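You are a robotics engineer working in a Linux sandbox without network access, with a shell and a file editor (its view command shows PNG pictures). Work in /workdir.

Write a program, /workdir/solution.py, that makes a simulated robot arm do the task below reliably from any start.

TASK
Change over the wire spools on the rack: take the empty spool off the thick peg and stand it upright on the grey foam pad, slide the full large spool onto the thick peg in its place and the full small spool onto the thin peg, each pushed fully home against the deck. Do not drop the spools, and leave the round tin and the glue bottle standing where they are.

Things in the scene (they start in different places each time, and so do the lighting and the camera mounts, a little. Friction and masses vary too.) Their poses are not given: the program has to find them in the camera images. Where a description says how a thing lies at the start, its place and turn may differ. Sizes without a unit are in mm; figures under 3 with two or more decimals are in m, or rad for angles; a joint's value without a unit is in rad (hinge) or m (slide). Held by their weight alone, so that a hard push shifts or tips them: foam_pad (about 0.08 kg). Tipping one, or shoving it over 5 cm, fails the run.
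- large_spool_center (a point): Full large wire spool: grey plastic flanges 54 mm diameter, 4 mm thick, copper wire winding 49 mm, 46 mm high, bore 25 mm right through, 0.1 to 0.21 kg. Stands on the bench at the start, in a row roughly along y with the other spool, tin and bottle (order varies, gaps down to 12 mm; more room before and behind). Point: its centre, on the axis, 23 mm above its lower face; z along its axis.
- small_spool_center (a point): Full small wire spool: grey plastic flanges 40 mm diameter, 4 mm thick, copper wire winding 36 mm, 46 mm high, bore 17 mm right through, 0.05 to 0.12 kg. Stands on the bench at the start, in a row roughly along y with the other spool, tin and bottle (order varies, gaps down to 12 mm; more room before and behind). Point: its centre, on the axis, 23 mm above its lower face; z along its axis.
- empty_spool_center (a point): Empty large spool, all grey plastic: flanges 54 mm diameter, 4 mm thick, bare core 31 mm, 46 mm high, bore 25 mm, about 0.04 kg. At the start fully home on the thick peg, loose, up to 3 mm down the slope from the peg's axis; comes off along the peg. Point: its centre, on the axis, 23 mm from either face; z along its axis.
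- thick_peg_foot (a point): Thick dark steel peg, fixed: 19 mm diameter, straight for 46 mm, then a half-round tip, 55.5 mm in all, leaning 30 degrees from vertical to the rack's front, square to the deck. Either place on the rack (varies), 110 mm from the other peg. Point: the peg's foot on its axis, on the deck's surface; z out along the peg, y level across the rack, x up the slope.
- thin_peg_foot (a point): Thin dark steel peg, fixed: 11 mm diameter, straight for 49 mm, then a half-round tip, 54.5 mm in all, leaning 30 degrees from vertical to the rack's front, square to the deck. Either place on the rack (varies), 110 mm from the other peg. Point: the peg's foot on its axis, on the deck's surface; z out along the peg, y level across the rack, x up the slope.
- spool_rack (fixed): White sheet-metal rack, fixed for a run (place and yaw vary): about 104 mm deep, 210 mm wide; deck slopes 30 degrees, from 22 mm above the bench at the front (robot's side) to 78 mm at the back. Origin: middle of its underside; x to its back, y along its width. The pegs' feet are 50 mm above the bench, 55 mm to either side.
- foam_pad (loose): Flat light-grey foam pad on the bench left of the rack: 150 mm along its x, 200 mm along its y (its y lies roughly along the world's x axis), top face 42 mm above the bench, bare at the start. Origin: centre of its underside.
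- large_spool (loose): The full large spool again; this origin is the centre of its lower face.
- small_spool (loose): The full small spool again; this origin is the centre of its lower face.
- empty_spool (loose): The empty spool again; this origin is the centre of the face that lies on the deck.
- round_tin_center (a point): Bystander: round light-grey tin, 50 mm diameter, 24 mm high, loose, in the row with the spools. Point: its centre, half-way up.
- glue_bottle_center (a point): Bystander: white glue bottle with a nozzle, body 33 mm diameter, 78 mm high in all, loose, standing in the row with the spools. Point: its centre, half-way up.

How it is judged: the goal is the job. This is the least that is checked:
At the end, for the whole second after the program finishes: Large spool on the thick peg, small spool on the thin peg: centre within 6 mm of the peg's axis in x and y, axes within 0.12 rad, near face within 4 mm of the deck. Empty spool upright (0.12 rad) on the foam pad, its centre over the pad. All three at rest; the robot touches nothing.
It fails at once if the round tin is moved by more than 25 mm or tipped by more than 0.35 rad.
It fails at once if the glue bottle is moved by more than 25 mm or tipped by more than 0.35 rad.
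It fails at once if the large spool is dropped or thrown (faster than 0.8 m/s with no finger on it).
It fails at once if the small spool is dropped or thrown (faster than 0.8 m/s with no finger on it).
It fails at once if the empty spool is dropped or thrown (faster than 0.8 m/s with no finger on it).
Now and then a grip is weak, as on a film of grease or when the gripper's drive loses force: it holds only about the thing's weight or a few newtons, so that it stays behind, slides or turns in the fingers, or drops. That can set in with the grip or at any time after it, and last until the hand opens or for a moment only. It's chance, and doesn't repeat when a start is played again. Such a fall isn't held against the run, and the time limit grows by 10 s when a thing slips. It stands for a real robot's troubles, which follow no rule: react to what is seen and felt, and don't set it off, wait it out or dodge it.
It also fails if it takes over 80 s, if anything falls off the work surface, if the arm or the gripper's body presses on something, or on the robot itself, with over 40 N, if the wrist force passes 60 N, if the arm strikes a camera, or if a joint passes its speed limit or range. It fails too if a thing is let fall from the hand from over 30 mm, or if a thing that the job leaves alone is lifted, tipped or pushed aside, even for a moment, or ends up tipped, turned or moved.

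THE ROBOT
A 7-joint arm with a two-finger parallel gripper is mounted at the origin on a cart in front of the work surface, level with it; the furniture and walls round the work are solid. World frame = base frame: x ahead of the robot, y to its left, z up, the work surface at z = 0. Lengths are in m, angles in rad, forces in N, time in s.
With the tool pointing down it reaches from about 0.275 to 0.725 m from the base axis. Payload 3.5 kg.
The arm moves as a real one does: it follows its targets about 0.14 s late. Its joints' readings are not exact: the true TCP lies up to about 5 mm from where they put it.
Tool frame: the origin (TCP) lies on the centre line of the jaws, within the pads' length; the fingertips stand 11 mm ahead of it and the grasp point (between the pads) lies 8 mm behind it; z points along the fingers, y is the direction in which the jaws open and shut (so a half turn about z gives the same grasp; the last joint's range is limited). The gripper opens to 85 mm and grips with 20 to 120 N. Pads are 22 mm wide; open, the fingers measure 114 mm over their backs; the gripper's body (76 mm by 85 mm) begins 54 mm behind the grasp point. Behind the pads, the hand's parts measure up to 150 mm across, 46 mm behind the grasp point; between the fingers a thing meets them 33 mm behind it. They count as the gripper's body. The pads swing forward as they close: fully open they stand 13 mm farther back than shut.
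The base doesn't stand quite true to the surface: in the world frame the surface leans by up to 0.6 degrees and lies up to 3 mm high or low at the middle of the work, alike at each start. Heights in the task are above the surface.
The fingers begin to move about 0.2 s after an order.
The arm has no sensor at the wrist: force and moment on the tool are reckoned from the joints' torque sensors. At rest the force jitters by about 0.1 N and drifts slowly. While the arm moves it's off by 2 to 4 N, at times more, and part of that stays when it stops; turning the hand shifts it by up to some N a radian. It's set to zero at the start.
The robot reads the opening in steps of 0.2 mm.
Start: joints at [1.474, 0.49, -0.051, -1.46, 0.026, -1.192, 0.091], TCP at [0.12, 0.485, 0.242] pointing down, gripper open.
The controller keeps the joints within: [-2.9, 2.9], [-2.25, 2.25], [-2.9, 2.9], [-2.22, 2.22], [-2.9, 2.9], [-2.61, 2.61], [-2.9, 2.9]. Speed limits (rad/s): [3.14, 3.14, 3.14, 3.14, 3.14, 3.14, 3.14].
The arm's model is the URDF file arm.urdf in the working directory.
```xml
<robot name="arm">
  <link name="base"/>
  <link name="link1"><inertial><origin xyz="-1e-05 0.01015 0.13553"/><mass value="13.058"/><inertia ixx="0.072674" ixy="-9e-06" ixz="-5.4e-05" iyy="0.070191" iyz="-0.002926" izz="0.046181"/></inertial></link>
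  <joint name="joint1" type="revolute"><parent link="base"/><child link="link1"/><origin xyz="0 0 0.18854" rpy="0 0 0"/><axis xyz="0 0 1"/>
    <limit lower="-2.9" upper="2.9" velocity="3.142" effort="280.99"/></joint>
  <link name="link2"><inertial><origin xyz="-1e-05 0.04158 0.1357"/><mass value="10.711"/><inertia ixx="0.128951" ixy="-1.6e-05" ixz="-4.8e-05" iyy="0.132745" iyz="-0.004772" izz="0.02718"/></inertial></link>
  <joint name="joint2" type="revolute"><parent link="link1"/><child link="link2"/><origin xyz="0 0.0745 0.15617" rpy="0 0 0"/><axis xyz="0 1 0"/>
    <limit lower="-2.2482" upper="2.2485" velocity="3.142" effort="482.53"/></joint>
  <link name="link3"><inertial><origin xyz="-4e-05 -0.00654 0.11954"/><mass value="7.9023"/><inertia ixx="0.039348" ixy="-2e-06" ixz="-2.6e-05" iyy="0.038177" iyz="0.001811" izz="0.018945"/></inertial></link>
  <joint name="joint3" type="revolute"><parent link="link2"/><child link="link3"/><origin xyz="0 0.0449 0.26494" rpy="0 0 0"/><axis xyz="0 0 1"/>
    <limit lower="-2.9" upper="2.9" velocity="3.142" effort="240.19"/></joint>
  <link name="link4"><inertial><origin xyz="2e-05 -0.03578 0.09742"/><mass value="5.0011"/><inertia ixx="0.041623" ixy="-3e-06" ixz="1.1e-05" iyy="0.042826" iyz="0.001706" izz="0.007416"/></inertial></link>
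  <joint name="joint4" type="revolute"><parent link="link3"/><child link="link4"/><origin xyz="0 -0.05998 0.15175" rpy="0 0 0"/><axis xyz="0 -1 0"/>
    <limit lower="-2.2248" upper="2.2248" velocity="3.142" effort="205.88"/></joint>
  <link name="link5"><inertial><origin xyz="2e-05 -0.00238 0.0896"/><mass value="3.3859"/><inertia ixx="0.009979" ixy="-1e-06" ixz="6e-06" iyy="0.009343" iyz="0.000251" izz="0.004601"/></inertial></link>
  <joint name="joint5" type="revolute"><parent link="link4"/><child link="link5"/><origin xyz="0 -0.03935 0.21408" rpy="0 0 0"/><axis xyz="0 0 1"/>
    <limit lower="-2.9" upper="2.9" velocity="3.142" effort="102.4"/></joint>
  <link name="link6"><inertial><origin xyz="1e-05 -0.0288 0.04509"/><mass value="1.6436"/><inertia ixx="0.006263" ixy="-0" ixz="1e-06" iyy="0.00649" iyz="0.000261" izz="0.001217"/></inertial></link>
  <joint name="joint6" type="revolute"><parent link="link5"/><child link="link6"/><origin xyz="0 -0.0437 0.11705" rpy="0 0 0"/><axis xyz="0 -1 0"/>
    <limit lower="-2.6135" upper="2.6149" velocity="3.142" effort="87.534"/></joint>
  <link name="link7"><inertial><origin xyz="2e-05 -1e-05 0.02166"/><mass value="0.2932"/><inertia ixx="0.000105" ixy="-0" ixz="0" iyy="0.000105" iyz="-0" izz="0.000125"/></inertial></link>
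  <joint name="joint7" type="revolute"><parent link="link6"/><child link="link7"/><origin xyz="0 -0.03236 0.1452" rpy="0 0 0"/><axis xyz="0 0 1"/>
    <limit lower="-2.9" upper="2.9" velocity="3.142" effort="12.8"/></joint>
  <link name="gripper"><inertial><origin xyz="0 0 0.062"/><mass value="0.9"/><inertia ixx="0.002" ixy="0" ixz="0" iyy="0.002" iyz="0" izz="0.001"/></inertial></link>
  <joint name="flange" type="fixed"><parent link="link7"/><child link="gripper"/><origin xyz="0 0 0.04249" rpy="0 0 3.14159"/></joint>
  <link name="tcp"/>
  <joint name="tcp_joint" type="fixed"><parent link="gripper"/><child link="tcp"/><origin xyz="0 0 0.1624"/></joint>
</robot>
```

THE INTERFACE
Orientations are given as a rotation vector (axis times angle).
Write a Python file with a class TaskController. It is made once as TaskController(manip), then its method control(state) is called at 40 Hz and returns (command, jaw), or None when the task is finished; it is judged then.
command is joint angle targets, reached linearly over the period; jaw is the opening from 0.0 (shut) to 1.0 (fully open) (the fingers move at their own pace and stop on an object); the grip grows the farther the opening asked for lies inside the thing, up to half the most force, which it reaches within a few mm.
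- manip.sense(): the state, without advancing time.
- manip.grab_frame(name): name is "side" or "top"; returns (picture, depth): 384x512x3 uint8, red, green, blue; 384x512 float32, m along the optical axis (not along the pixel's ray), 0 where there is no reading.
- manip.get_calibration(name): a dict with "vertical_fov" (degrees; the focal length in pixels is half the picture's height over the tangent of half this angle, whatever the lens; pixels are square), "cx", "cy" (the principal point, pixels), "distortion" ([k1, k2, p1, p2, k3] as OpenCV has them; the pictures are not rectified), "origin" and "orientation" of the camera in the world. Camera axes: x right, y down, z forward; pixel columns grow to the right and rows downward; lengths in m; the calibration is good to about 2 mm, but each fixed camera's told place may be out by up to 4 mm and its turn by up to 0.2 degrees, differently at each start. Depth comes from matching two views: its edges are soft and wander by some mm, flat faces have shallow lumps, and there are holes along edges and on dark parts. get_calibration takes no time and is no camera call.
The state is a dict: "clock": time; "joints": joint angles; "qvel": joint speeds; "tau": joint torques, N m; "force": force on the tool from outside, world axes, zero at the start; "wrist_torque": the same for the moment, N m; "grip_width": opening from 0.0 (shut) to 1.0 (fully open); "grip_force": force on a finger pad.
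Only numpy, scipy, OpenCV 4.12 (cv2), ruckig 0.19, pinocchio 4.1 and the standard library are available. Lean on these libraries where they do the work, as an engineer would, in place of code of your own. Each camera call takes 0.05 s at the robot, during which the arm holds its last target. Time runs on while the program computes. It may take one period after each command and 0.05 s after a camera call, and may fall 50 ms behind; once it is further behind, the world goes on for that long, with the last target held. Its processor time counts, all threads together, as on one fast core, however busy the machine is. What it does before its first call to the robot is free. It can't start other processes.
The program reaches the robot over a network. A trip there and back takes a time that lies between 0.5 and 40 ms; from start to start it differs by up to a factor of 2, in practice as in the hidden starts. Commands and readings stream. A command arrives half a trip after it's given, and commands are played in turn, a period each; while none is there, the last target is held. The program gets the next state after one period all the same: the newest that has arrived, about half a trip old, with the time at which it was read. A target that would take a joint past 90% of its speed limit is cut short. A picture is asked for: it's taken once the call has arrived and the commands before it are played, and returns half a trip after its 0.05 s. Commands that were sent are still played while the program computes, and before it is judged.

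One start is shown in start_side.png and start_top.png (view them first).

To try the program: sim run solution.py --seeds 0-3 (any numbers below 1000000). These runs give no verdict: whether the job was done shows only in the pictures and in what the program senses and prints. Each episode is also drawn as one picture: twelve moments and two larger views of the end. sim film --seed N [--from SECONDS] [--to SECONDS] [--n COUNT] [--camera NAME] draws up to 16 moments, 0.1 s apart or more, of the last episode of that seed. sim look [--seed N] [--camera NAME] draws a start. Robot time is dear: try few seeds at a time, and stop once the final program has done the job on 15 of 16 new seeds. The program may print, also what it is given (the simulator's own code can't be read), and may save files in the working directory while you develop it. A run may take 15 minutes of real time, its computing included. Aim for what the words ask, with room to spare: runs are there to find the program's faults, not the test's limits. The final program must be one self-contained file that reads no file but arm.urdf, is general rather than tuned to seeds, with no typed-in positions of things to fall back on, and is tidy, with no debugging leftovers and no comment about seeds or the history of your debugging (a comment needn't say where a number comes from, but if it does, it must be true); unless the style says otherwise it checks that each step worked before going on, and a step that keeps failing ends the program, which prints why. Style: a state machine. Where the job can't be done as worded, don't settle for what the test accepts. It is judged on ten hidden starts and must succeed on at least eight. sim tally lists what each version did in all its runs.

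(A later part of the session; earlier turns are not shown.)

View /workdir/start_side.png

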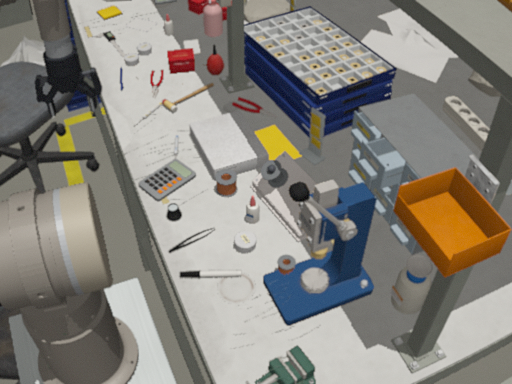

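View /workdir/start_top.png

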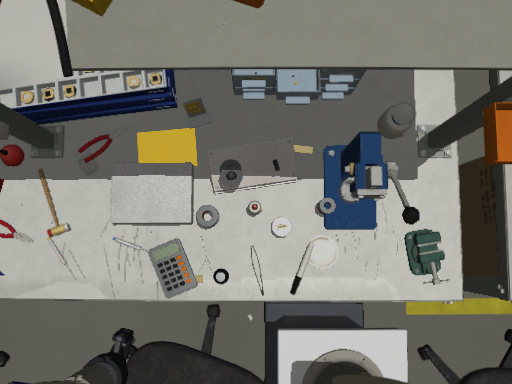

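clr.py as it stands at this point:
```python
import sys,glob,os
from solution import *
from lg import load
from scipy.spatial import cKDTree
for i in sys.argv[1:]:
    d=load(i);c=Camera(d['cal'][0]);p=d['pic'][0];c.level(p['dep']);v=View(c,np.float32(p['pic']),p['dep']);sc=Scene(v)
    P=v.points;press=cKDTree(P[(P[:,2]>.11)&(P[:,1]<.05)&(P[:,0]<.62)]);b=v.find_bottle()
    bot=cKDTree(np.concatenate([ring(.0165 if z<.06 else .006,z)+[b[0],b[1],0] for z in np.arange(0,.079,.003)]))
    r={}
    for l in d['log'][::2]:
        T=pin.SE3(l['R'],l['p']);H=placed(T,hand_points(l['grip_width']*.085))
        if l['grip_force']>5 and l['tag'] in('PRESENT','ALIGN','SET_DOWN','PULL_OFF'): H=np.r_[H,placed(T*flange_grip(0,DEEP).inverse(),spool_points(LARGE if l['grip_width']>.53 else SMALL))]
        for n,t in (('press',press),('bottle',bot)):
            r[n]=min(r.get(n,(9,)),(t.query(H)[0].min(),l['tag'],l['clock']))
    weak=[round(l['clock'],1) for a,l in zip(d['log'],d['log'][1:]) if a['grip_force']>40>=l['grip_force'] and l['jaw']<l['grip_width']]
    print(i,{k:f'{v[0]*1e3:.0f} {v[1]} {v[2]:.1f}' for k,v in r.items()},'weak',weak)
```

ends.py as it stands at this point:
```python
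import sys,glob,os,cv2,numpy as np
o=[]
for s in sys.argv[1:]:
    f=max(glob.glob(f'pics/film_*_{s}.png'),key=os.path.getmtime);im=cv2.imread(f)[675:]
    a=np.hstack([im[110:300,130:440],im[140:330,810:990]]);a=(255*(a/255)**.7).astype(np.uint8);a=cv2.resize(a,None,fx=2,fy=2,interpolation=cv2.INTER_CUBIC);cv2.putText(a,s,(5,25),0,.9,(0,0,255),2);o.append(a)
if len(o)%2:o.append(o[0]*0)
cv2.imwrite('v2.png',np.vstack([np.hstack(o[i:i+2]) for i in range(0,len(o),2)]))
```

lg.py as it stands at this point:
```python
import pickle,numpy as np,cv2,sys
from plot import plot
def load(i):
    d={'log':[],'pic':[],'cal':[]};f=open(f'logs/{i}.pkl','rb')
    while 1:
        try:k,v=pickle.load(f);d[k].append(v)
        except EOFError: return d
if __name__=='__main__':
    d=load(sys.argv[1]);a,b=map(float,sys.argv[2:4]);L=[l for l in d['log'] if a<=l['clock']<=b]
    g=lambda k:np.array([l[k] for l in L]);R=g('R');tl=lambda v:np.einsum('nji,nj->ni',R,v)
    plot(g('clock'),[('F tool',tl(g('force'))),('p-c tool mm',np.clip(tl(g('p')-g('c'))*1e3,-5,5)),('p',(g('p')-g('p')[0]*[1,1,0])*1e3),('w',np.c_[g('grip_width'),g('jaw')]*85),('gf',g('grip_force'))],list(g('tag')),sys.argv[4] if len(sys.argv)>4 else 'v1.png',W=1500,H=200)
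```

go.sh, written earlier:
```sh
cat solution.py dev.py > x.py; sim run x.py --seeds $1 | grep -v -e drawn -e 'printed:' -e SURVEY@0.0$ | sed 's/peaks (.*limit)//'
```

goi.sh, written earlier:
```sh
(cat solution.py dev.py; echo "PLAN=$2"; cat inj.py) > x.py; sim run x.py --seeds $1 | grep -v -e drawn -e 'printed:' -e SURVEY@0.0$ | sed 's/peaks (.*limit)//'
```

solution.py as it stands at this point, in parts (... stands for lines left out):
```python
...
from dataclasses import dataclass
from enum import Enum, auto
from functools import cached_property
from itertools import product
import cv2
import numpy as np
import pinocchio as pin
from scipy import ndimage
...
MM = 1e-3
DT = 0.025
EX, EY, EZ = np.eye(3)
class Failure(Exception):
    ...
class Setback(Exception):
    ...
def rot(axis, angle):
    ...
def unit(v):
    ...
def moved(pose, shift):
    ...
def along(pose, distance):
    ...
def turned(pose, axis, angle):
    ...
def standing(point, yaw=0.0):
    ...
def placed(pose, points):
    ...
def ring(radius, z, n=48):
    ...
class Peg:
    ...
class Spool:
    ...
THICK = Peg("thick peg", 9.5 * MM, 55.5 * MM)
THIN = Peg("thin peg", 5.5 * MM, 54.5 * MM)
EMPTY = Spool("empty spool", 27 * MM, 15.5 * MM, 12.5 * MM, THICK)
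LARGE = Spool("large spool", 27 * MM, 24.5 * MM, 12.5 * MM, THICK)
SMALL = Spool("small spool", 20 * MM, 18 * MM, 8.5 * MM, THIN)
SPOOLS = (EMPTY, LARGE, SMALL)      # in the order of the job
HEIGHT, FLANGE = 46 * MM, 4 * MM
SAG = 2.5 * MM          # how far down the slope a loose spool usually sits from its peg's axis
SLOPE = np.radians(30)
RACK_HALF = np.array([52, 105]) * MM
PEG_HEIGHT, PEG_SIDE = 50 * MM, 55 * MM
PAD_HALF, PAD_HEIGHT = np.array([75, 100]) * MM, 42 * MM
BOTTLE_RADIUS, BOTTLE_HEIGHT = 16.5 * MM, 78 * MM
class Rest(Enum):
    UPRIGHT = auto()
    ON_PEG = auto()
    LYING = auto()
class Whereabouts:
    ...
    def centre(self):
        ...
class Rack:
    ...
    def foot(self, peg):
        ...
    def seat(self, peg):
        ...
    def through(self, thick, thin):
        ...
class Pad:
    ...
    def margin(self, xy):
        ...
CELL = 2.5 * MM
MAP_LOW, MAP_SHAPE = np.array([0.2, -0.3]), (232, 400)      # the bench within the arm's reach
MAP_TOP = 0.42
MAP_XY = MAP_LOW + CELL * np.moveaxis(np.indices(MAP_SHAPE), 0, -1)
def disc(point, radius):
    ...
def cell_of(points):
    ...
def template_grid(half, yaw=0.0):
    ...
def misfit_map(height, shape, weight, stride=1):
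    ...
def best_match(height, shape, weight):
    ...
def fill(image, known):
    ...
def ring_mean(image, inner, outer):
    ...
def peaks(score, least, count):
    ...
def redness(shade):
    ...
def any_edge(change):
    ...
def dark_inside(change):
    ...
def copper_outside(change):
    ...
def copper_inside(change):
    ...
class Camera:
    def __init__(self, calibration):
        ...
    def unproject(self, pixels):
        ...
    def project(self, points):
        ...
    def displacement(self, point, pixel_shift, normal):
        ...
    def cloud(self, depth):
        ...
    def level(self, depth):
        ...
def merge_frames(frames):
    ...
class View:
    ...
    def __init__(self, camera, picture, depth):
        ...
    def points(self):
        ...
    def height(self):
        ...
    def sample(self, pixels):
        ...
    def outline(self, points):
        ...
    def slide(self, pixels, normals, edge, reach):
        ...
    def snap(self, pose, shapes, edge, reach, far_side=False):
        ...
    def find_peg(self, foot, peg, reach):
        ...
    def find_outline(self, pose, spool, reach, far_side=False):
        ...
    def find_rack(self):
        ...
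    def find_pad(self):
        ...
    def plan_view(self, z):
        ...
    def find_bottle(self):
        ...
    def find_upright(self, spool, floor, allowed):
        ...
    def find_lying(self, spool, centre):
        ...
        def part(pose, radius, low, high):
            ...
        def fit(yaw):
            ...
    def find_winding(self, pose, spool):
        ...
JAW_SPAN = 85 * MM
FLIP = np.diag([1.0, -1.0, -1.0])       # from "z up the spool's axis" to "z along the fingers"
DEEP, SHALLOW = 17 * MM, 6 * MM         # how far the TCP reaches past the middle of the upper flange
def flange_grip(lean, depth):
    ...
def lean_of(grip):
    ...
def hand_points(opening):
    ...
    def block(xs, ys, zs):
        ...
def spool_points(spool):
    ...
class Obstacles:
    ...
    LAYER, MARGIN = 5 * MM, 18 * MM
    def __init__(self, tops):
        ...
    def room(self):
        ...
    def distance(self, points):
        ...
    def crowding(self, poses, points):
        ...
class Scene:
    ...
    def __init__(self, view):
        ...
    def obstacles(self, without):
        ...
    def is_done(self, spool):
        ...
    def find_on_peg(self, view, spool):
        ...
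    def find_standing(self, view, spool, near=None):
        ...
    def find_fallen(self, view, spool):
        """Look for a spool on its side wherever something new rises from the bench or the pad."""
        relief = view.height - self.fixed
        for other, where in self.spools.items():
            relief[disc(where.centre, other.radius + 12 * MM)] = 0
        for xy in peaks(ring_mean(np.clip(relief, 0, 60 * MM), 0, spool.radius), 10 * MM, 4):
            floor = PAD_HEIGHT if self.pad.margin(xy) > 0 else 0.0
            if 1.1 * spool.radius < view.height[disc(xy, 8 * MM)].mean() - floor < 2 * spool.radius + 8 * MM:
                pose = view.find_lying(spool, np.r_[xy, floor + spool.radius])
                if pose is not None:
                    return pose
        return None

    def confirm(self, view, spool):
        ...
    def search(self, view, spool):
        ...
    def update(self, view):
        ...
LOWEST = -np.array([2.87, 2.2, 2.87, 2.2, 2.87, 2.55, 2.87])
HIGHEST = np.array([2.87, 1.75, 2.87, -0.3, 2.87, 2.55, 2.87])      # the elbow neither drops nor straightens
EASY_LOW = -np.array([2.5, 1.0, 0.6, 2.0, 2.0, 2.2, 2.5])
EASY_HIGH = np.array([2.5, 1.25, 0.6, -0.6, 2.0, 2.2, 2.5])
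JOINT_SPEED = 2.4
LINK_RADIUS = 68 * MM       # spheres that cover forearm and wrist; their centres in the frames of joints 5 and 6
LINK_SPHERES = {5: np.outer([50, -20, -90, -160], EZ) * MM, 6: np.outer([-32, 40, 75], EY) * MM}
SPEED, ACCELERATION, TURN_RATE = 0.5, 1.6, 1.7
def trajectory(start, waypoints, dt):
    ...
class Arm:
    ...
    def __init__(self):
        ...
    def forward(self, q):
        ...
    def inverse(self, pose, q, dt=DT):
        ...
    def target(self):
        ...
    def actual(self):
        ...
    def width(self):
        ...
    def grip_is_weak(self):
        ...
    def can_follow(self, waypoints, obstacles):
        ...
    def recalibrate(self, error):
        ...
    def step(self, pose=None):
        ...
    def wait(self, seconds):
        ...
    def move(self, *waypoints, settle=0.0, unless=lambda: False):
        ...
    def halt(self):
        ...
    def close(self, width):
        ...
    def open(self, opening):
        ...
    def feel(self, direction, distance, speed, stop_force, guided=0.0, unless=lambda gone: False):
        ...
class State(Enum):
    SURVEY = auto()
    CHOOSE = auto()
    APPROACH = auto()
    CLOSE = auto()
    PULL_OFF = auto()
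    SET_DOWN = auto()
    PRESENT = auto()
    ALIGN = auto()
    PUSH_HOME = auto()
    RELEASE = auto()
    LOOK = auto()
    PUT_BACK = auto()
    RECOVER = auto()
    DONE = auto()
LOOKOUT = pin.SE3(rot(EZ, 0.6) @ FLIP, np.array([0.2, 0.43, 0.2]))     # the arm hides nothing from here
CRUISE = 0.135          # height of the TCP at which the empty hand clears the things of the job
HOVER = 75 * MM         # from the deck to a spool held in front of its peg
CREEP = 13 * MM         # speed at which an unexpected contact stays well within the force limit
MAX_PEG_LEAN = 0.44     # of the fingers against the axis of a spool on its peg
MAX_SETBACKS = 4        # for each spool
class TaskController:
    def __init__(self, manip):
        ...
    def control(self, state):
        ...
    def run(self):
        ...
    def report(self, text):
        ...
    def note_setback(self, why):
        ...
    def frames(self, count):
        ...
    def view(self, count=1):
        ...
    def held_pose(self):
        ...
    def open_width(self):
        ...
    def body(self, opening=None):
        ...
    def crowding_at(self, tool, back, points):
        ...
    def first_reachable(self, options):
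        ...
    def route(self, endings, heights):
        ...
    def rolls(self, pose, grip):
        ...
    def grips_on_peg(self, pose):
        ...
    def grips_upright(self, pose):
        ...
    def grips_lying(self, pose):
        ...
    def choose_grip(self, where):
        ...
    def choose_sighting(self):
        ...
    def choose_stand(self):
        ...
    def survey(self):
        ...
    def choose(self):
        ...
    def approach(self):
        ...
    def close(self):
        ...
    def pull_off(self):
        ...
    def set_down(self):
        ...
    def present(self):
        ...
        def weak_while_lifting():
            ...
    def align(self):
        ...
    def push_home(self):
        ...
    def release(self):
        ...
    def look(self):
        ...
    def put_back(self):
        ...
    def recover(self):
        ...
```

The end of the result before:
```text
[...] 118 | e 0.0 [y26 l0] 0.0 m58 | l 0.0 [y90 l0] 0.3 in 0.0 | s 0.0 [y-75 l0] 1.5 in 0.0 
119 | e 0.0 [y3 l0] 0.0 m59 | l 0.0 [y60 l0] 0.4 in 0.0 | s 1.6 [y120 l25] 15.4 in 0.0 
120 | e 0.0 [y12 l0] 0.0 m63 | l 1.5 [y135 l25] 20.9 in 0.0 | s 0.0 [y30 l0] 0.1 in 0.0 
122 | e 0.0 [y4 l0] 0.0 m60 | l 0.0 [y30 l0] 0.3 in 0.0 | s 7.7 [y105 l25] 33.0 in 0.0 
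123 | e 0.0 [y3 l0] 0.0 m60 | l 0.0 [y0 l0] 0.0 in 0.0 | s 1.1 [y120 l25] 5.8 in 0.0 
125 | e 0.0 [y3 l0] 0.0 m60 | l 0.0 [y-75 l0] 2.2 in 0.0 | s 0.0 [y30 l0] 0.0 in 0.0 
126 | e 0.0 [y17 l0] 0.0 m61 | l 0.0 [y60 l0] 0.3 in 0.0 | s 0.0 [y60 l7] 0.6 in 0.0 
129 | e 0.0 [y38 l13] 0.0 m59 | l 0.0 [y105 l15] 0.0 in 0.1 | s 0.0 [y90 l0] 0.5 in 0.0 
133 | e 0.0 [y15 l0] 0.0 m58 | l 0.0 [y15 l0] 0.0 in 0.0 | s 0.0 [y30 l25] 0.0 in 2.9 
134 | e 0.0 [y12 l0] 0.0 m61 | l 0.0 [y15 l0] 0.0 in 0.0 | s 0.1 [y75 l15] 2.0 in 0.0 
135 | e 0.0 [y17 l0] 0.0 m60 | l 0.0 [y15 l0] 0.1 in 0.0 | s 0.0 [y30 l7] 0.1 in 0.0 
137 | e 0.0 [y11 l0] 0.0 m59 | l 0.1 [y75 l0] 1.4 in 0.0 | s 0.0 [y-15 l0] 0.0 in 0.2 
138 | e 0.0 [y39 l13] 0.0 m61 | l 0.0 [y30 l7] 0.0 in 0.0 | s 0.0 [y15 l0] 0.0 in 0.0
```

```bash
cd /workdir && sh go.sh 116,108,133,111 2>&1 | cut -c1-700 | tee o.txt; python3 clr.py $(grep -o 'id ...._[0-9]*' o.txt | cut -c4-); python3 ends.py 116 108 133 111
```

View /workdir/v2.png

```text
seed 116: ran (53.17 s, 3.06 s of it while the program computed)
  : {'wrist_N': 24.22, 'joint_speed': 0.64}
    id 0953_1
     CHOOSE@2.1 <empty spool ON_PEG [0.583 0.152 0.049] yaw 16 lean 0 z 27> APPROACH@2.1 CLOSE@4.8 <recal [-0.4  1.5  0. ]> PULL_OFF@5.9 <gone 62.2/75 False> <stand [0.505 0.447 0.042] 106> SET_DOWN@7.4 <gone 26.5/39 True> LOOK@12.6 <recal [-2.1 -0.6 -0. ]>
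     CHOOSE@14.2 <large spool UPRIGHT [ 0.441 -0.019  0.   ] yaw 120 lean 46 z 40> APPROACH@14.8 CLOSE@17.4 <stand [0.475 0.1   0.   ] 120> SET_DOWN@18.2 <gone 29.4/39 True> LOOK@23.4 <recal [-1.4 -0.8 -0. ]>
     CHOOSE@25.6 <large spool UPRIGHT [0.475 0.097 0.   ] yaw 60 lean 0 z 27> APPROACH@26.2 CLOSE@28.6 <roll 0 side 0> PRESENT@29.4 <seen [-1.8  1.   0. ] 1.1deg> <recal [-0.3  0.9  0. ]> ALIGN@31.2 PUSH_HOME@31.6 <gone 70.3/81 True> RELEASE@37.5 <seen [-1.  -0.4  0. ] -0.6deg>
     CHOOSE@38.5 <small spool UPRIGHT [0.445 0.332 0.   ] yaw 45 lean 0 z 27> APPROACH@38.6 CLOSE@40.0 <roll 0 side 0> PRESENT@40.9 <seen [-1.  -1.3  0. ] 0.3deg> <recal [ 0.4 -1.3 -0. ]> ALIGN@42.4 PUSH_HOME@42.8 <gone 71.5/81 True> RELEASE@48.9 LOOK@49.8
     51.8 s  done: both full spools are home and the empty one stands on the pad
     CHOOSE@51.4 DONE@51.8
seed 108: ran (45.75 s, 2.23 s of it while the program computed)
  : {'wrist_N': 24.08, 'joint_speed': 0.59}
    id 472a_0
     CHOOSE@1.7 <empty spool ON_PEG [0.633 0.056 0.048] yaw 54 lean 13 z 27> APPROACH@1.7 CLOSE@4.6 PULL_OFF@5.8 <gone 63.3/75 False> <stand [0.528 0.359 0.042] 144> SET_DOWN@7.3 <gone 27.5/39 True> LOOK@12.5 <recal [-3.6 -4.9 -0. ]>
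     18.8 s  setback in PUT_BACK (large spool): the grip is weak
     CHOOSE@14.9 <large spool UPRIGHT [0.44  0.154 0.   ] yaw -0 lean 15 z 28> APPROACH@15.5 CLOSE@17.6 <roll 52 side 55> PRESENT@18.4 PUT_BACK@18.8 CLOSE@19.4 <roll 52 side 55> PRESENT@20.2 <seen [ 1.8 -0.6  0. ] 0.0deg> <recal [ 0.5 -0.3  0.3]> ALIGN@22.4 PUSH_HOME@23.1 <gone 70.3/81 True> RELEASE@29.0 <seen [-1.6  0.6  0. ] -0.4deg>
     CHOOSE@30.1 <small spool UPRIGHT [0.404 0.354 0.   ] yaw 45 lean 0 z 27> APPROACH@30.2 CLOSE@32.1 <roll 0 side -0> PRESENT@33.0 <seen [-1.5  0.9  0. ] 0.8deg> <recal [-0.1  0.9  0. ]> ALIGN@34.7 PUSH_HOME@35.1 <gone 71.2/81 True> RELEASE@41.1 LOOK@42.1
     44.4 s  done: both full spools are home and the empty one stands on the pad
     CHOOSE@44.0 DONE@44.4
seed 133: ran (42.29 s, 1.89 s of it while the program computed)
  : {'wrist_N': 21.17, 'joint_speed': 0.73}
    id cf24_0
     CHOOSE@1.4 <empty spool ON_PEG [0.611 0.152 0.049] yaw 15 lean 0 z 27> APPROACH@1.4 CLOSE@4.1 <recal [-0.4  1.3  0. ]> PULL_OFF@5.2 <gone 63.1/75 False> <stand [0.499 0.373 0.042] 105> SET_DOWN@6.7 <gone 28.5/39 True> LOOK@12.2 <recal [0.8 0.2 0. ]>
     CHOOSE@13.9 <large spool UPRIGHT [0.418 0.219 0.   ] yaw 15 lean 0 z 27> APPROACH@14.5 CLOSE@16.3 <roll 0 side 0> PRESENT@17.1 <seen [-1.4 -0.   0. ] 0.6deg> <recal [ 0. -0. -0.]> ALIGN@18.7 PUSH_HOME@19.2 <gone 71.1/81 True> RELEASE@25.1 <seen [-1.6  0.   0. ] 0.3deg>
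     CHOOSE@26.2 <small spool UPRIGHT [0.425 0.095 0.   ] yaw 30 lean 25 z 39> APPROACH@26.3 CLOSE@28.1 <roll 52 side 110> PRESENT@29.0 <seen [0.4 0.5 0. ] 1.1deg> <recal [-0.4  0.2 -0.2]> ALIGN@30.9 PUSH_HOME@31.8 <gone 71.3/81 True> RELEASE@37.9 LOOK@38.8
     41.0 s  done: both full spools are home and the empty one stands on the pad
     CHOOSE@40.6 DONE@41.0
seed 111: ran (40.43 s, 1.62 s of it while the program computed)
  : {'wrist_N': 26.56, 'joint_speed': 0.69}
    id 08d2_0
     CHOOSE@1.3 <empty spool ON_PEG [0.545 0.211 0.049] yaw 11 lean 0 z 27> APPROACH@1.3 CLOSE@3.6 <recal [ 0.8 -3.8 -0. ]> PULL_OFF@4.8 <gone 62.1/75 False> <stand [0.519 0.388 0.042] 101> SET_DOWN@6.3 <gone 26.4/39 True> LOOK@11.6 <recal [-3.5 -0.7 -0. ]>
     CHOOSE@13.2 <large spool UPRIGHT [0.43  0.251 0.   ] yaw 15 lean 0 z 27> APPROACH@13.8 CLOSE@15.5 <roll 0 side 0> PRESENT@16.4 <seen [-1.1 -0.2  0. ] -0.3deg> <recal [ 0.  -0.2 -0. ]> ALIGN@17.8 PUSH_HOME@18.2 <gone 70.9/81 True> RELEASE@24.2 <seen [-1.9 -0.4  0. ] -0.2deg>
     CHOOSE@25.2 <small spool UPRIGHT [0.418 0.152 0.   ] yaw 15 lean 0 z 27> APPROACH@25.3 CLOSE@26.7 <roll 52 side -0> PRESENT@27.5 <seen [0.9 1.3 0. ] 0.4deg> <recal [-1.   0.6 -0.5]> ALIGN@29.4 PUSH_HOME@29.8 <gone 71.2/81 True> RELEASE@35.8 LOOK@36.8
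     39.1 s  done: both full spools are home and the empty one stands on the pad
     CHOOSE@38.7 DONE@39.1
4 run
0953_1 {'press': '21 CLOSE 17.9', 'bottle': '31 SET_DOWN 23.0'} weak []
472a_0 {'press': '14 PUSH_HOME 23.3', 'bottle': '52 CLOSE 17.9'} weak [18.5]
cf24_0 {'press': '7 ALIGN 31.7', 'bottle': '26 CLOSE 16.7'} weak []
08d2_0 {'press': '29 LOOK 37.1', 'bottle': '109 CLOSE 26.8'} weak []
```

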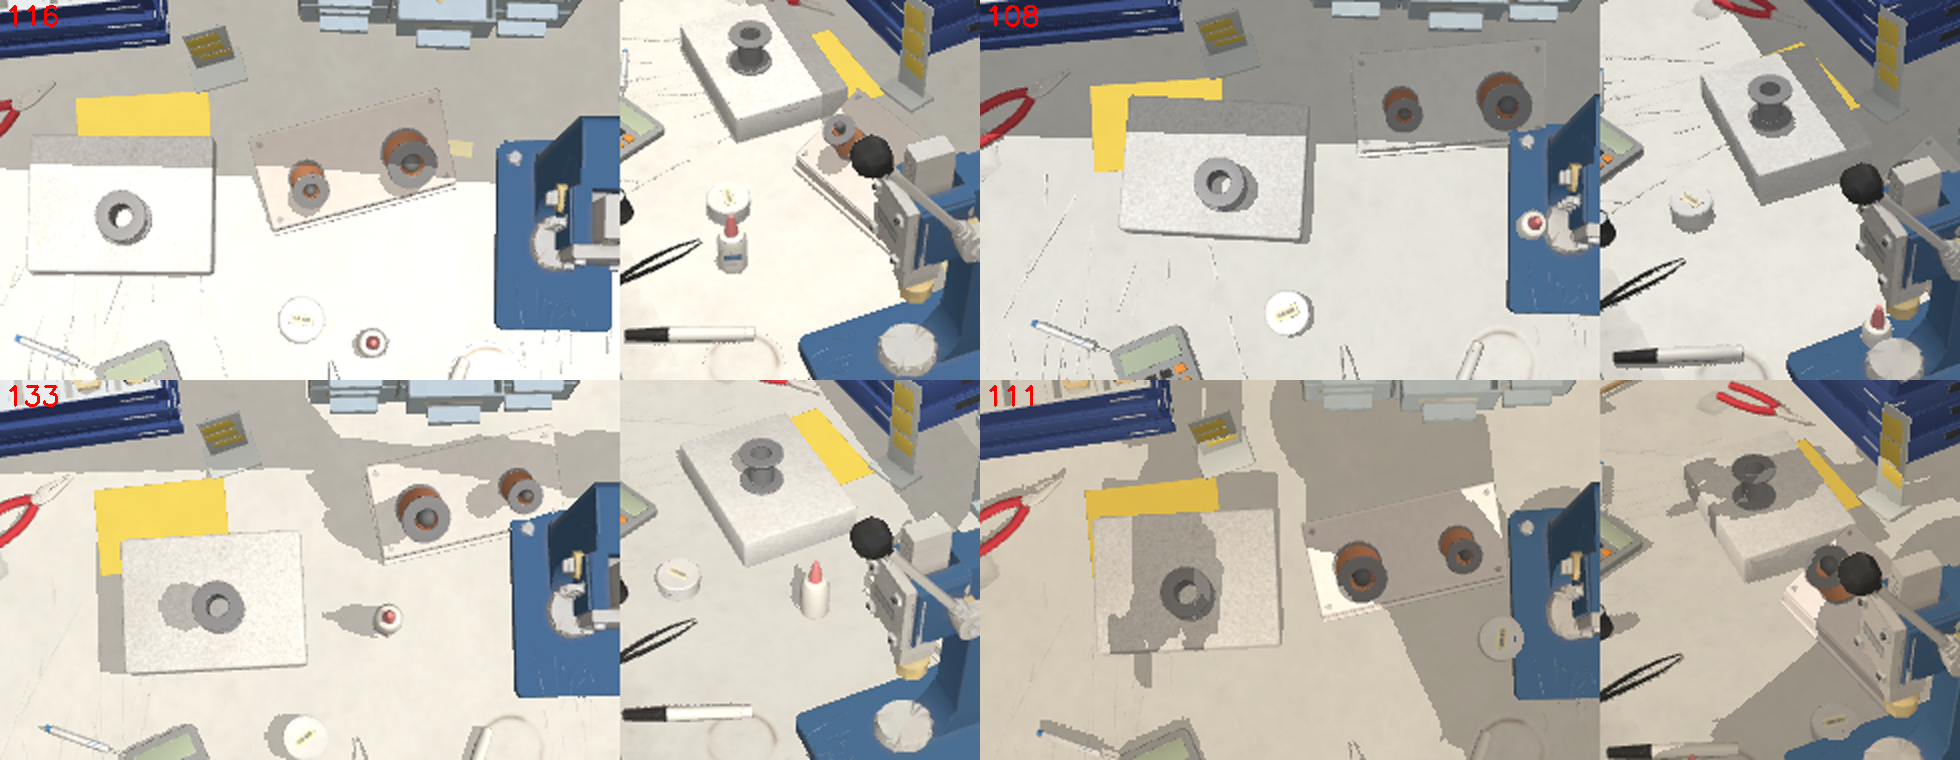

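```bash
cd /workdir && cat inj.py; sh goi.sh 0-2 "{'d651':[('topple','large',(.48,.22),62)],'94be':[('topple','small',(.47,.2),20)],'935c':[('topple','empty',(.48,.42),30)]}" 2>&1 | cut -c1-900
```

```text

_Dev = TaskController
class TaskController(_Dev):
    def __init__(s,m):
        super().__init__(m); s.todo=list(PLAN[s.id[:4]])
    def take(s,what):
        for t in s.todo:
            if t[0]==what and s.spool.name.startswith(t[1]): s.todo.remove(t); s.line+=f' [[{t}]]'; return t
    def topple(s,t):
        arm=s.arm; free=s.obstacles.room>0.055; r=np.linalg.norm(MAP_XY,axis=-1); free&=(r>.42)&(r<.62)&(MAP_XY[...,0]>.37)
        spots=sorted(MAP_XY[::8,::8][free[::8,::8]],key=lambda p:np.linalg.norm(p-t[2]))[:12]; fl=0
        if len(t)>4: spots=[s.scene.pad.pose.translation[:2]-.01]; fl=.042
        opts=[]
        for xy,az in product(spots,np.radians(np.arange(-180,180,20))):
            P=along(pin.SE3(rot(EZ,az)@rot(EY,np.radians(t[3])),np.r_[xy,fl+.043]),-.023)*s.grip
            opts.append((s.crowding_at(P,.1*EZ,hand_points(.08))+3*np.linalg.norm(xy-t[2]),[moved(P,.1*EZ),P],P))
        P=s.first_reachable(opts)
        yield from arm.move(*s.route([[moved(P,.1*EZ),P]],[.14,.17]),settle=.3)
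        yield from arm.open(s.open_width)
        yield from arm.move(moved(P,.08*EZ))
        raise Setback('toppled on purpose')
    def present(s):
        t=s.take('topple')
        if t: yield from s.topple(t)
        return (yield from super().present())
    def set_down(s):
        t=s.take('topple')
        if t: yield from s.topple(t)
        return (yield from super().set_down())
    def align(s):
        if s.take('regrip'): return State.SET_DOWN
        r=yield from super().align()
        t=s.take('aim')
        if t:
            s.grip=moved(s.grip,np.array(t[2])*MM)
            yield from s.arm.move(along(s.foot,HOVER-3*MM)*s.grip,settle=.15)
        return r
    def release(s):
        if s.take('repush'): s.scene.pushed_home.discard(s.spool)
        return (yield from super().release())
seed 0: ran (31.8 s, 3.4 s of it while the program computed)
  : {'wrist_N': 11.77, 'joint_speed': 0.6}
    id d651_4
     CHOOSE@1.6 <empty spool ON_PEG [0.644 0.094 0.048] yaw -0 lean 0 z 27> APPROACH@1.6 CLOSE@4.4 <recal [-0.  -2.2 -0. ]> PULL_OFF@5.5 <gone 63.0/75 False> <stand [0.52  0.442 0.042] 90> SET_DOWN@7.0 <gone 29.8/39 True> LOOK@12.7 <recal [ 1.7 -0.   0. ]>
     22.7 s  setback in PRESENT (large spool): toppled on purpose
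     CHOOSE@14.2 <large spool UPRIGHT [0.489 0.274 0.   ] yaw -0 lean 0 z 27> APPROACH@14.8 CLOSE@16.6 [[('topple', 'large', (0.48, 0.22), 62)]] PRESENT@17.4
     26.9 s  setback in LOOK (large spool): the large spool is not on its peg, nor standing or lying on the bench or the pad
     RECOVER@22.7 LOOK@23.3
     27.6 s  setback in LOOK (large spool): the large spool is not on its peg, nor standing or lying on the bench or the pad
     29.2 s  setback in LOOK (large spool): the large spool is not on its peg, nor standing or lying on the bench or the pad
     RECOVER@26.9 LOOK@28.3
     29.9 s  giving up in LOOK: the large spool is not on its peg, nor standing or lying on the bench or the pad (after 4 setbacks already)
     RECOVER@29.2 LOOK@29.9
seed 1: ran (51.53 s, 2.6 s of it while the program computed)
  : {'wrist_N': 34.61, 'joint_speed': 0.68}
    id 94be_5
     CHOOSE@1.6 <empty spool ON_PEG [0.53  0.291 0.049] yaw 9 lean 0 z 27> APPROACH@1.6 CLOSE@3.7 <recal [-0.4  2.7  0. ]> PULL_OFF@4.8 <gone 63.1/75 False> <stand [0.466 0.466 0.042] 99> SET_DOWN@6.3 <gone 26.3/39 True> LOOK@11.7 <recal [-4.2 -0.7 -0. ]>
     CHOOSE@13.2 <large spool UPRIGHT [0.401 0.149 0.   ] yaw 15 lean 0 z 27> APPROACH@13.8 CLOSE@15.8 <roll 0 side 0> PRESENT@16.6 <seen [-0.6 -0.   0. ] 0.2deg> <recal [ 0. -0. -0.]> ALIGN@18.2 PUSH_HOME@18.7 <gone 66.0/81 True> RELEASE@24.0 <seen [-2.  -0.6  0. ] 0.1deg>
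     32.6 s  setback in PRESENT (small spool): toppled on purpose
     CHOOSE@25.0 <small spool UPRIGHT [0.438 0.229 0.   ] yaw 15 lean 0 z 27> APPROACH@25.1 CLOSE@26.5 [[('topple', 'small', (0.47, 0.2), 20)]] PRESENT@27.3
     RECOVER@32.6 LOOK@33.2
     CHOOSE@36.1 <small spool UPRIGHT [0.453 0.201 0.   ] yaw 15 lean 0 z 27> APPROACH@36.7 CLOSE@38.5 <roll 0 side 0> PRESENT@39.4 <seen [-0.9  1.   0. ] -0.4deg> <recal [-0.2  1.   0. ]> ALIGN@40.9 PUSH_HOME@41.3 <gone 70.5/81 True> RELEASE@47.1 LOOK@48.1
     50.2 s  done: both full spools are home and the empty one stands on the pad
     CHOOSE@49.8 DONE@50.2
seed 2: ran (50.43 s, 2.71 s of it while the program computed)
  : {'wrist_N': 24.22, 'joint_speed': 0.67}
    id 935c_4
     10.3 s  setback in SET_DOWN (empty spool): toppled on purpose
     CHOOSE@1.8 <empty spool ON_PEG [0.636 0.105 0.048] yaw 24 lean 0 z 27> APPROACH@1.8 CLOSE@4.6 <recal [ 0.6 -1.4  0.4]> PULL_OFF@5.7 <gone 63.7/75 False> [[('topple', 'empty', (0.48, 0.42), 30)]] SET_DOWN@7.3
     RECOVER@10.3 LOOK@10.8
     CHOOSE@12.0 <empty spool UPRIGHT [0.387 0.227 0.   ] yaw -0 lean 0 z 27> APPROACH@12.6 CLOSE@14.3 <stand [0.48  0.432 0.042] 90> SET_DOWN@15.1 <gone 27.8/39 True> LOOK@20.9 <recal [1.7 0.  0. ]>
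     CHOOSE@22.2 <large spool UPRIGHT [0.491 0.27  0.   ] yaw -0 lean 0 z 27> APPROACH@22.8 CLOSE@24.7 <roll 0 side 0> PRESENT@25.5 <seen [-0.3  0.5  0. ] 0.1deg> <recal [-0.   0.5  0. ]> ALIGN@27.1 PUSH_HOME@27.5 <gone 71.0/81 True> RELEASE@33.5 <seen [-1.3  0.3  0. ] -0.2deg>
     CHOOSE@34.5 <small spool UPRIGHT [0.422 0.316 0.   ] yaw 60 lean 0 z 27> APPROACH@34.6 CLOSE@36.6 <roll 0 side 0> PRESENT@37.4 <seen [-1.5  0.3  0. ] 0.8deg> <recal [-0.   0.3  0. ]> ALIGN@39.5 PUSH_HOME@39.9 <gone 70.5/81 True> RELEASE@45.9 LOOK@46.8
     49.1 s  done: both full spools are home and the empty one stands on the pad
     CHOOSE@48.7 DONE@49.1
3 run
```

```bash
cd /workdir && python3 lg.py 94be_5 18 25 && cat > t18.py <<'E'
import sys
from solution import *
from lg import load
np.set_printoptions(precision=3,suppress=True)
d=load(sys.argv[1]);c=Camera(d['cal'][0]);p=d['pic'][0];c.level(p['dep']);v=View(c,np.float32(p['pic']),p['dep']);sc=Scene(v)
o=[]
for p in d['pic']:
    if p['state']=='LOOK':
        v=View(c,np.float32(p['pic']),p['dep'])
        try: sc.update(v); print(round(p['t'],1),{k.name[0]:(w.rest.name,w.centre) for k,w in sc.spools.items()})
        except Setback as e:
            print(round(p['t'],1),e)
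            relief=v.height-sc.fixed
            for other,where in sc.spools.items(): relief[disc(where.centre,other.radius+.012)]=0
            for xy in peaks(ring_mean(np.clip(relief,0,.06),0,.027),.01,4): print('  ',xy,v.height[disc(xy,.008)].mean(),v.find_lying(LARGE,np.r_[xy,.027]))
        o.append(cv2.resize(np.uint8(p['pic'][60:300,100:400,::-1]),None,fx=2,fy=2))
cv2.imwrite('v2.png',np.hstack(o[:4]))
E
python3 t18.py d651_4
```

View /workdir/v2.png

View /workdir/v1.png

```text
14.2 {'l': ('UPRIGHT', array([0.489, 0.274, 0.023])), 's': ('UPRIGHT', array([0.451, 0.176, 0.023])), 'e': ('UPRIGHT', array([0.522, 0.444, 0.065]))}
26.0 {'e': ('UPRIGHT', array([0.522, 0.444, 0.065])), 's': ('UPRIGHT', array([0.451, 0.176, 0.023])), 'l': ('LYING', array([0.379, 0.269, 0.027]))}
26.9 the large spool is not on its peg, nor standing or lying on the bench or the pad
   [0.2   0.453] 0.119999975 None
   [0.21  0.423] 0.0948163 None
   [0.21  0.425] 0.09079108 None
   [0.2   0.508] 0.119999975 None
27.6 the large spool is not on its peg, nor standing or lying on the bench or the pad
   [0.2   0.465] 0.119999856 None
   [0.2   0.468] 0.119999744 None
   [0.205 0.403] 0.11999998 None
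   [ 0.66 -0.3 ] 0.119999975 None
28.3 {'e': ('UPRIGHT', array([0.522, 0.444, 0.065])), 's': ('UPRIGHT', array([0.451, 0.176, 0.023])), 'l': ('LYING', array([0.379, 0.269, 0.027]))}
29.2 the large spool is not on its peg, nor standing or lying on the bench or the pad
   [0.2   0.445] 0.119999975 None
   [0.2   0.448] 0.11999996 None
   [0.2  0.45] 0.11999994 None
   [0.203 0.448] 0.11999997 None
29.9 the large spool is not on its peg, nor standing or lying on the bench or the pad
   [0.2   0.413] 0.119999975 None
   [0.2   0.415] 0.119999975 None
   [0.2   0.418] 0.119999975 None
   [0.2  0.42] 0.11999996 None
```

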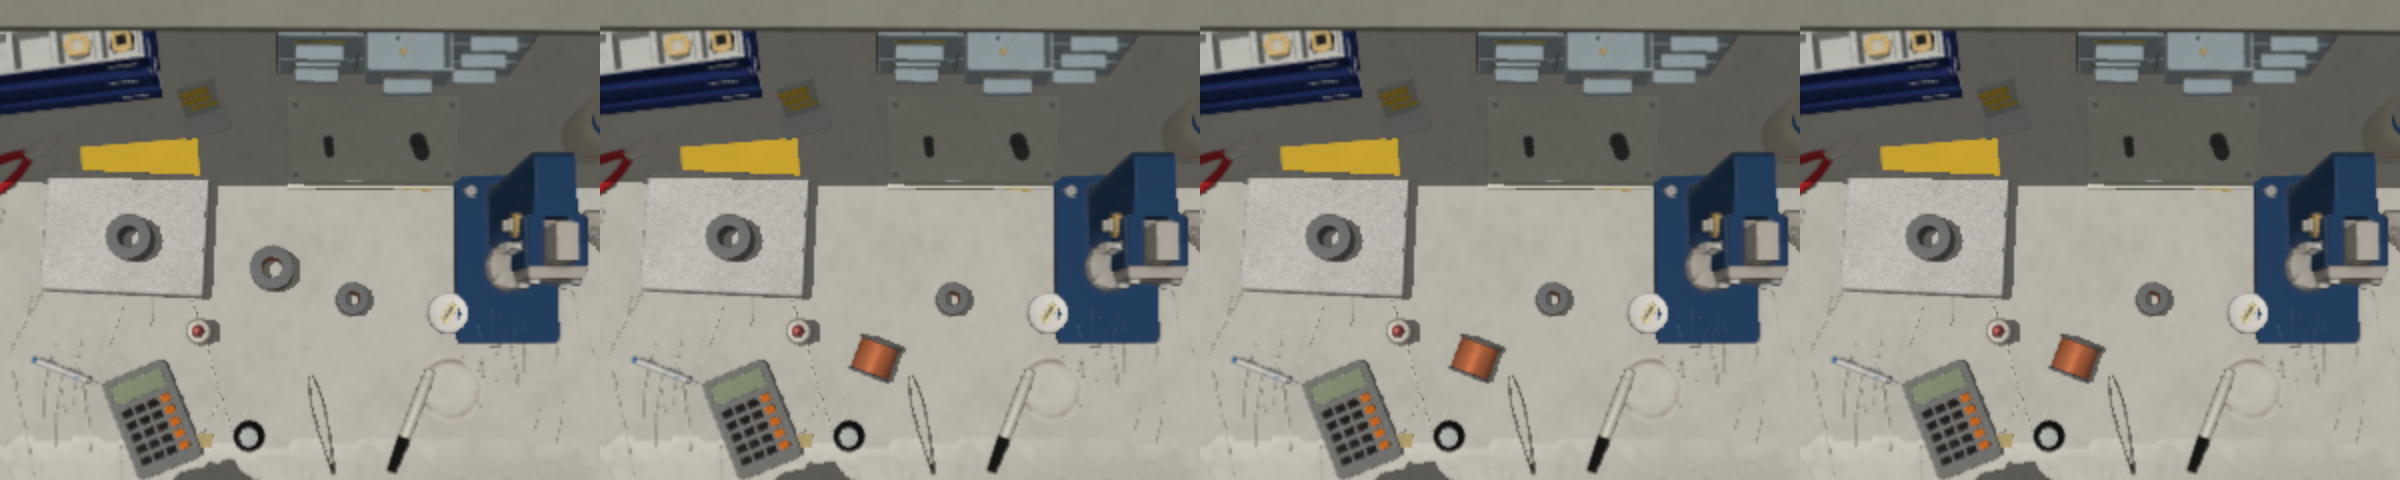

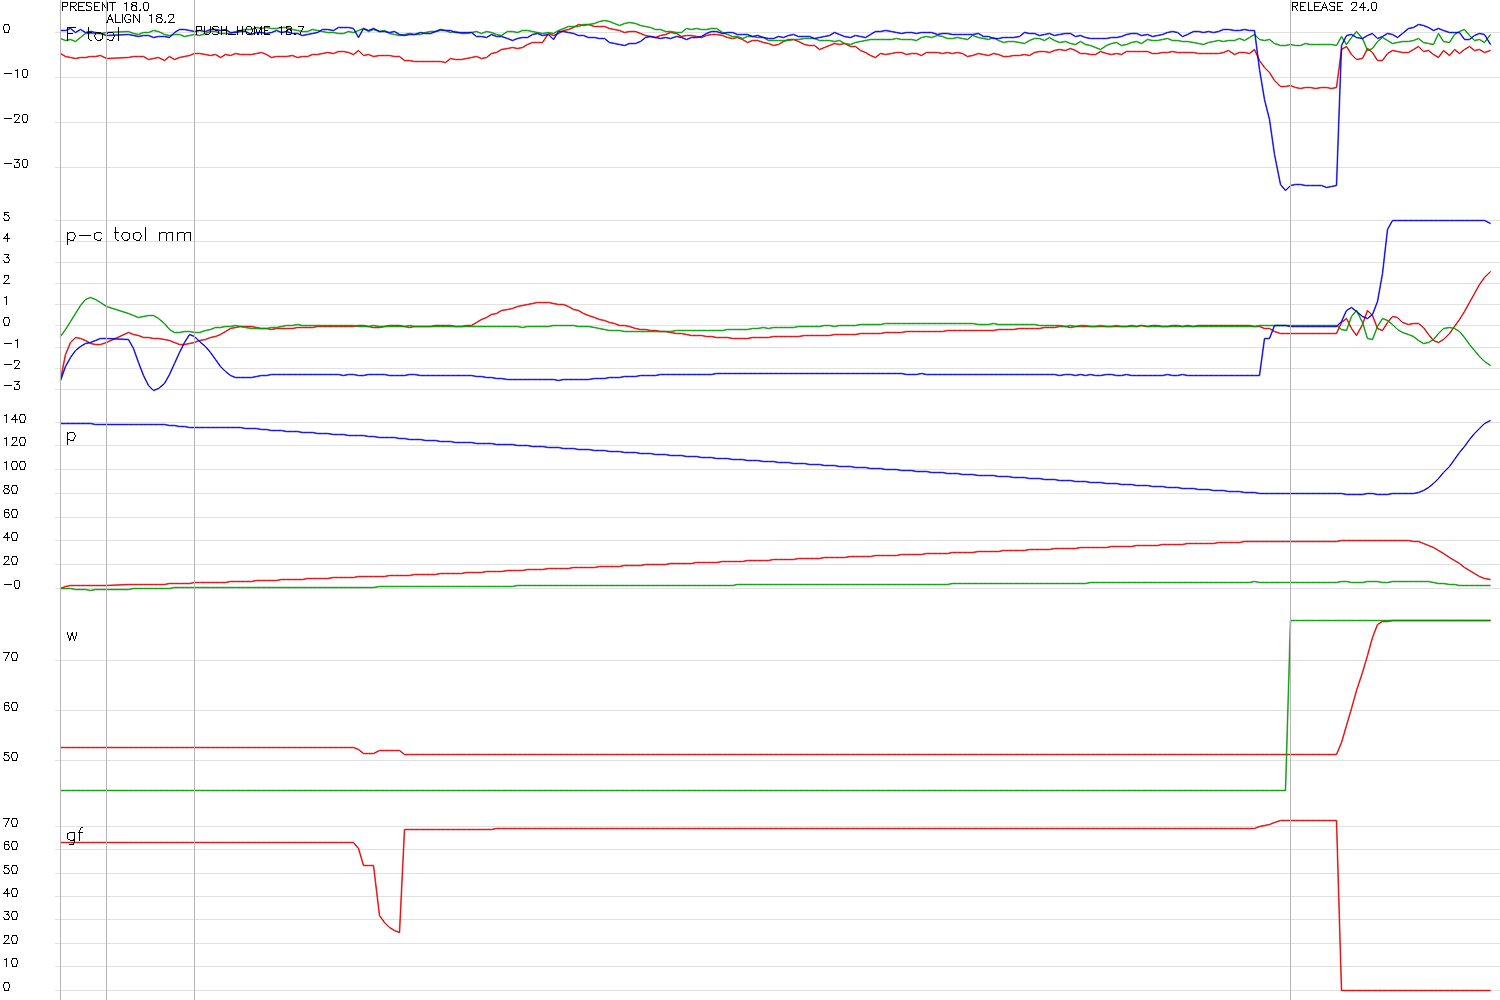

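```bash
cd /workdir && python3 - <<'E'
s=open('solution.py').read()
s=s.replace('''        relief = view.height - self.fixed
''','''        relief = view.height - self.fixed
        relief[ndimage.maximum_filter(view.height, 9) > 0.115] = 0       # the hand, and other tall things
''')
s=s.replace("0, spool.radius), 10 * MM, 4):","0, spool.radius), 10 * MM, 8):")
open('solution.py','w').write(s)
E
for i in d651_4 d651_3 94be_4 935c_3 9eb2_3 935c_1 935c_2; do echo $i; python3 t18.py $i | sed "s/array//g" | cut -c1-170; done
```

```text
d651_4
14.2 {'l': ('UPRIGHT', ([0.489, 0.274, 0.023])), 's': ('UPRIGHT', ([0.451, 0.176, 0.023])), 'e': ('UPRIGHT', ([0.522, 0.444, 0.065]))}
26.0 {'e': ('UPRIGHT', ([0.522, 0.444, 0.065])), 's': ('UPRIGHT', ([0.451, 0.176, 0.023])), 'l': ('LYING', ([0.379, 0.269, 0.027]))}
26.9 {'e': ('UPRIGHT', ([0.522, 0.444, 0.065])), 's': ('UPRIGHT', ([0.451, 0.176, 0.023])), 'l': ('LYING', ([0.379, 0.269, 0.027]))}
27.6 {'e': ('UPRIGHT', ([0.522, 0.444, 0.065])), 's': ('UPRIGHT', ([0.451, 0.176, 0.023])), 'l': ('LYING', ([0.379, 0.269, 0.027]))}
28.3 {'e': ('UPRIGHT', ([0.522, 0.444, 0.065])), 's': ('UPRIGHT', ([0.451, 0.176, 0.023])), 'l': ('LYING', ([0.379, 0.269, 0.027]))}
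29.2 {'e': ('UPRIGHT', ([0.522, 0.444, 0.065])), 's': ('UPRIGHT', ([0.451, 0.176, 0.023])), 'l': ('LYING', ([0.379, 0.269, 0.027]))}
29.9 {'e': ('UPRIGHT', ([0.522, 0.444, 0.065])), 's': ('UPRIGHT', ([0.451, 0.176, 0.023])), 'l': ('LYING', ([0.379, 0.269, 0.027]))}
d651_3
14.1 {'l': ('UPRIGHT', ([0.489, 0.274, 0.023])), 's': ('UPRIGHT', ([0.451, 0.176, 0.023])), 'e': ('UPRIGHT', ([0.522, 0.444, 0.065]))}
25.9 {'e': ('UPRIGHT', ([0.522, 0.444, 0.065])), 's': ('UPRIGHT', ([0.451, 0.176, 0.023])), 'l': ('LYING', ([0.379, 0.269, 0.027]))}
26.8 {'e': ('UPRIGHT', ([0.522, 0.444, 0.065])), 's': ('UPRIGHT', ([0.451, 0.176, 0.023])), 'l': ('LYING', ([0.379, 0.269, 0.027]))}
38.0 {'e': ('UPRIGHT', ([0.522, 0.444, 0.065])), 's': ('UPRIGHT', ([0.451, 0.176, 0.023])), 'l': ('UPRIGHT', ([0.371, 0.278, 0.023]))}
63.0 {'e': ('UPRIGHT', ([0.522, 0.444, 0.065])), 'l': ('ON_PEG', ([0.632, 0.094, 0.068])), 's': ('ON_PEG', ([0.632, 0.205, 0.068]))}
94be_4
12.6 {'l': ('UPRIGHT', ([0.401, 0.149, 0.023])), 's': ('UPRIGHT', ([0.438, 0.229, 0.023])), 'e': ('UPRIGHT', ([0.462, 0.47 , 0.065]))}
34.7 {'e': ('UPRIGHT', ([0.462, 0.47 , 0.065])), 'l': ('ON_PEG', ([0.518, 0.29 , 0.068])), 's': ('LYING', ([0.425, 0.222, 0.02 ]))}
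35.5 {'e': ('UPRIGHT', ([0.462, 0.47 , 0.065])), 'l': ('ON_PEG', ([0.518, 0.29 , 0.068])), 's': ('LYING', ([0.425, 0.222, 0.02 ]))}
47.2 {'e': ('UPRIGHT', ([0.462, 0.47 , 0.065])), 'l': ('ON_PEG', ([0.518, 0.29 , 0.068])), 's': ('UPRIGHT', ([0.372, 0.253, 0.023]))}
60.5 {'e': ('UPRIGHT', ([0.462, 0.47 , 0.065])), 'l': ('ON_PEG', ([0.518, 0.29 , 0.068])), 's': ('ON_PEG', ([0.534, 0.181, 0.067]))}
935c_3
13.8 {'l': ('UPRIGHT', ([0.491, 0.27 , 0.023])), 's': ('UPRIGHT', ([0.422, 0.316, 0.023])), 'e': ('UPRIGHT', ([0.482, 0.432, 0.065]))}
24.8 {'e': ('UPRIGHT', ([0.482, 0.432, 0.065])), 's': ('UPRIGHT', ([0.422, 0.316, 0.023])), 'l': ('LYING', ([0.366, 0.217, 0.027]))}
25.7 {'e': ('UPRIGHT', ([0.482, 0.432, 0.065])), 's': ('UPRIGHT', ([0.422, 0.316, 0.023])), 'l': ('LYING', ([0.366, 0.217, 0.027]))}
37.2 {'e': ('UPRIGHT', ([0.482, 0.432, 0.065])), 's': ('UPRIGHT', ([0.422, 0.316, 0.023])), 'l': ('UPRIGHT', ([0.374, 0.252, 0.023]))}
62.9 {'e': ('UPRIGHT', ([0.482, 0.432, 0.065])), 'l': ('ON_PEG', ([0.623, 0.105, 0.068])), 's': ('ON_PEG', ([0.62 , 0.215, 0.068]))}
9eb2_3
16.3 {'l': ('UPRIGHT', ([0.467, 0.274, 0.023])), 's': ('UPRIGHT', ([0.468, 0.079, 0.023])), 'e': ('UPRIGHT', ([0.485, 0.429, 0.065]))}
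37.2 {'e': ('UPRIGHT', ([0.485, 0.429, 0.065])), 'l': ('ON_PEG', ([0.626, 0.096, 0.068])), 's': ('LYING', ([0.513, 0.12 , 0.02 ]))}
38.0 {'e': ('UPRIGHT', ([0.485, 0.429, 0.065])), 'l': ('ON_PEG', ([0.626, 0.096, 0.068])), 's': ('LYING', ([0.513, 0.12 , 0.02 ]))}
51.2 {'e': ('UPRIGHT', ([0.485, 0.429, 0.065])), 'l': ('ON_PEG', ([0.626, 0.096, 0.068])), 's': ('UPRIGHT', ([0.5  , 0.121, 0.023]))}
67.1 {'e': ('UPRIGHT', ([0.485, 0.429, 0.065])), 'l': ('ON_PEG', ([0.626, 0.096, 0.068])), 's': ('ON_PEG', ([0.606, 0.203, 0.069]))}
935c_1
15.0 {'l': ('UPRIGHT', ([0.491, 0.27 , 0.023])), 's': ('UPRIGHT', ([0.422, 0.316, 0.023])), 'e': ('LYING', ([0.463, 0.437, 0.069]))}
15.8 {'l': ('UPRIGHT', ([0.491, 0.27 , 0.023])), 's': ('UPRIGHT', ([0.422, 0.316, 0.023])), 'e': ('LYING', ([0.463, 0.437, 0.069]))}
30.1 {'l': ('UPRIGHT', ([0.491, 0.27 , 0.023])), 's': ('UPRIGHT', ([0.422, 0.316, 0.023])), 'e': ('UPRIGHT', ([0.486, 0.432, 0.065]))}
55.9 {'e': ('UPRIGHT', ([0.486, 0.432, 0.065])), 'l': ('ON_PEG', ([0.623, 0.105, 0.068])), 's': ('ON_PEG', ([0.62 , 0.215, 0.068]))}
935c_2
14.7 {'l': ('UPRIGHT', ([0.491, 0.27 , 0.023])), 's': ('UPRIGHT', ([0.422, 0.316, 0.023])), 'e': ('LYING', ([0.384, 0.23 , 0.027]))}
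15.7 {'l': ('UPRIGHT', ([0.491, 0.27 , 0.023])), 's': ('UPRIGHT', ([0.422, 0.316, 0.023])), 'e': ('LYING', ([0.385, 0.229, 0.027]))}
28.9 {'l': ('UPRIGHT', ([0.491, 0.27 , 0.023])), 's': ('UPRIGHT', ([0.422, 0.316, 0.023])), 'e': ('UPRIGHT', ([0.486, 0.432, 0.065]))}
54.9 {'e': ('UPRIGHT', ([0.486, 0.432, 0.065])), 'l': ('ON_PEG', ([0.623, 0.105, 0.068])), 's': ('ON_PEG', ([0.62 , 0.215, 0.068]))}
```

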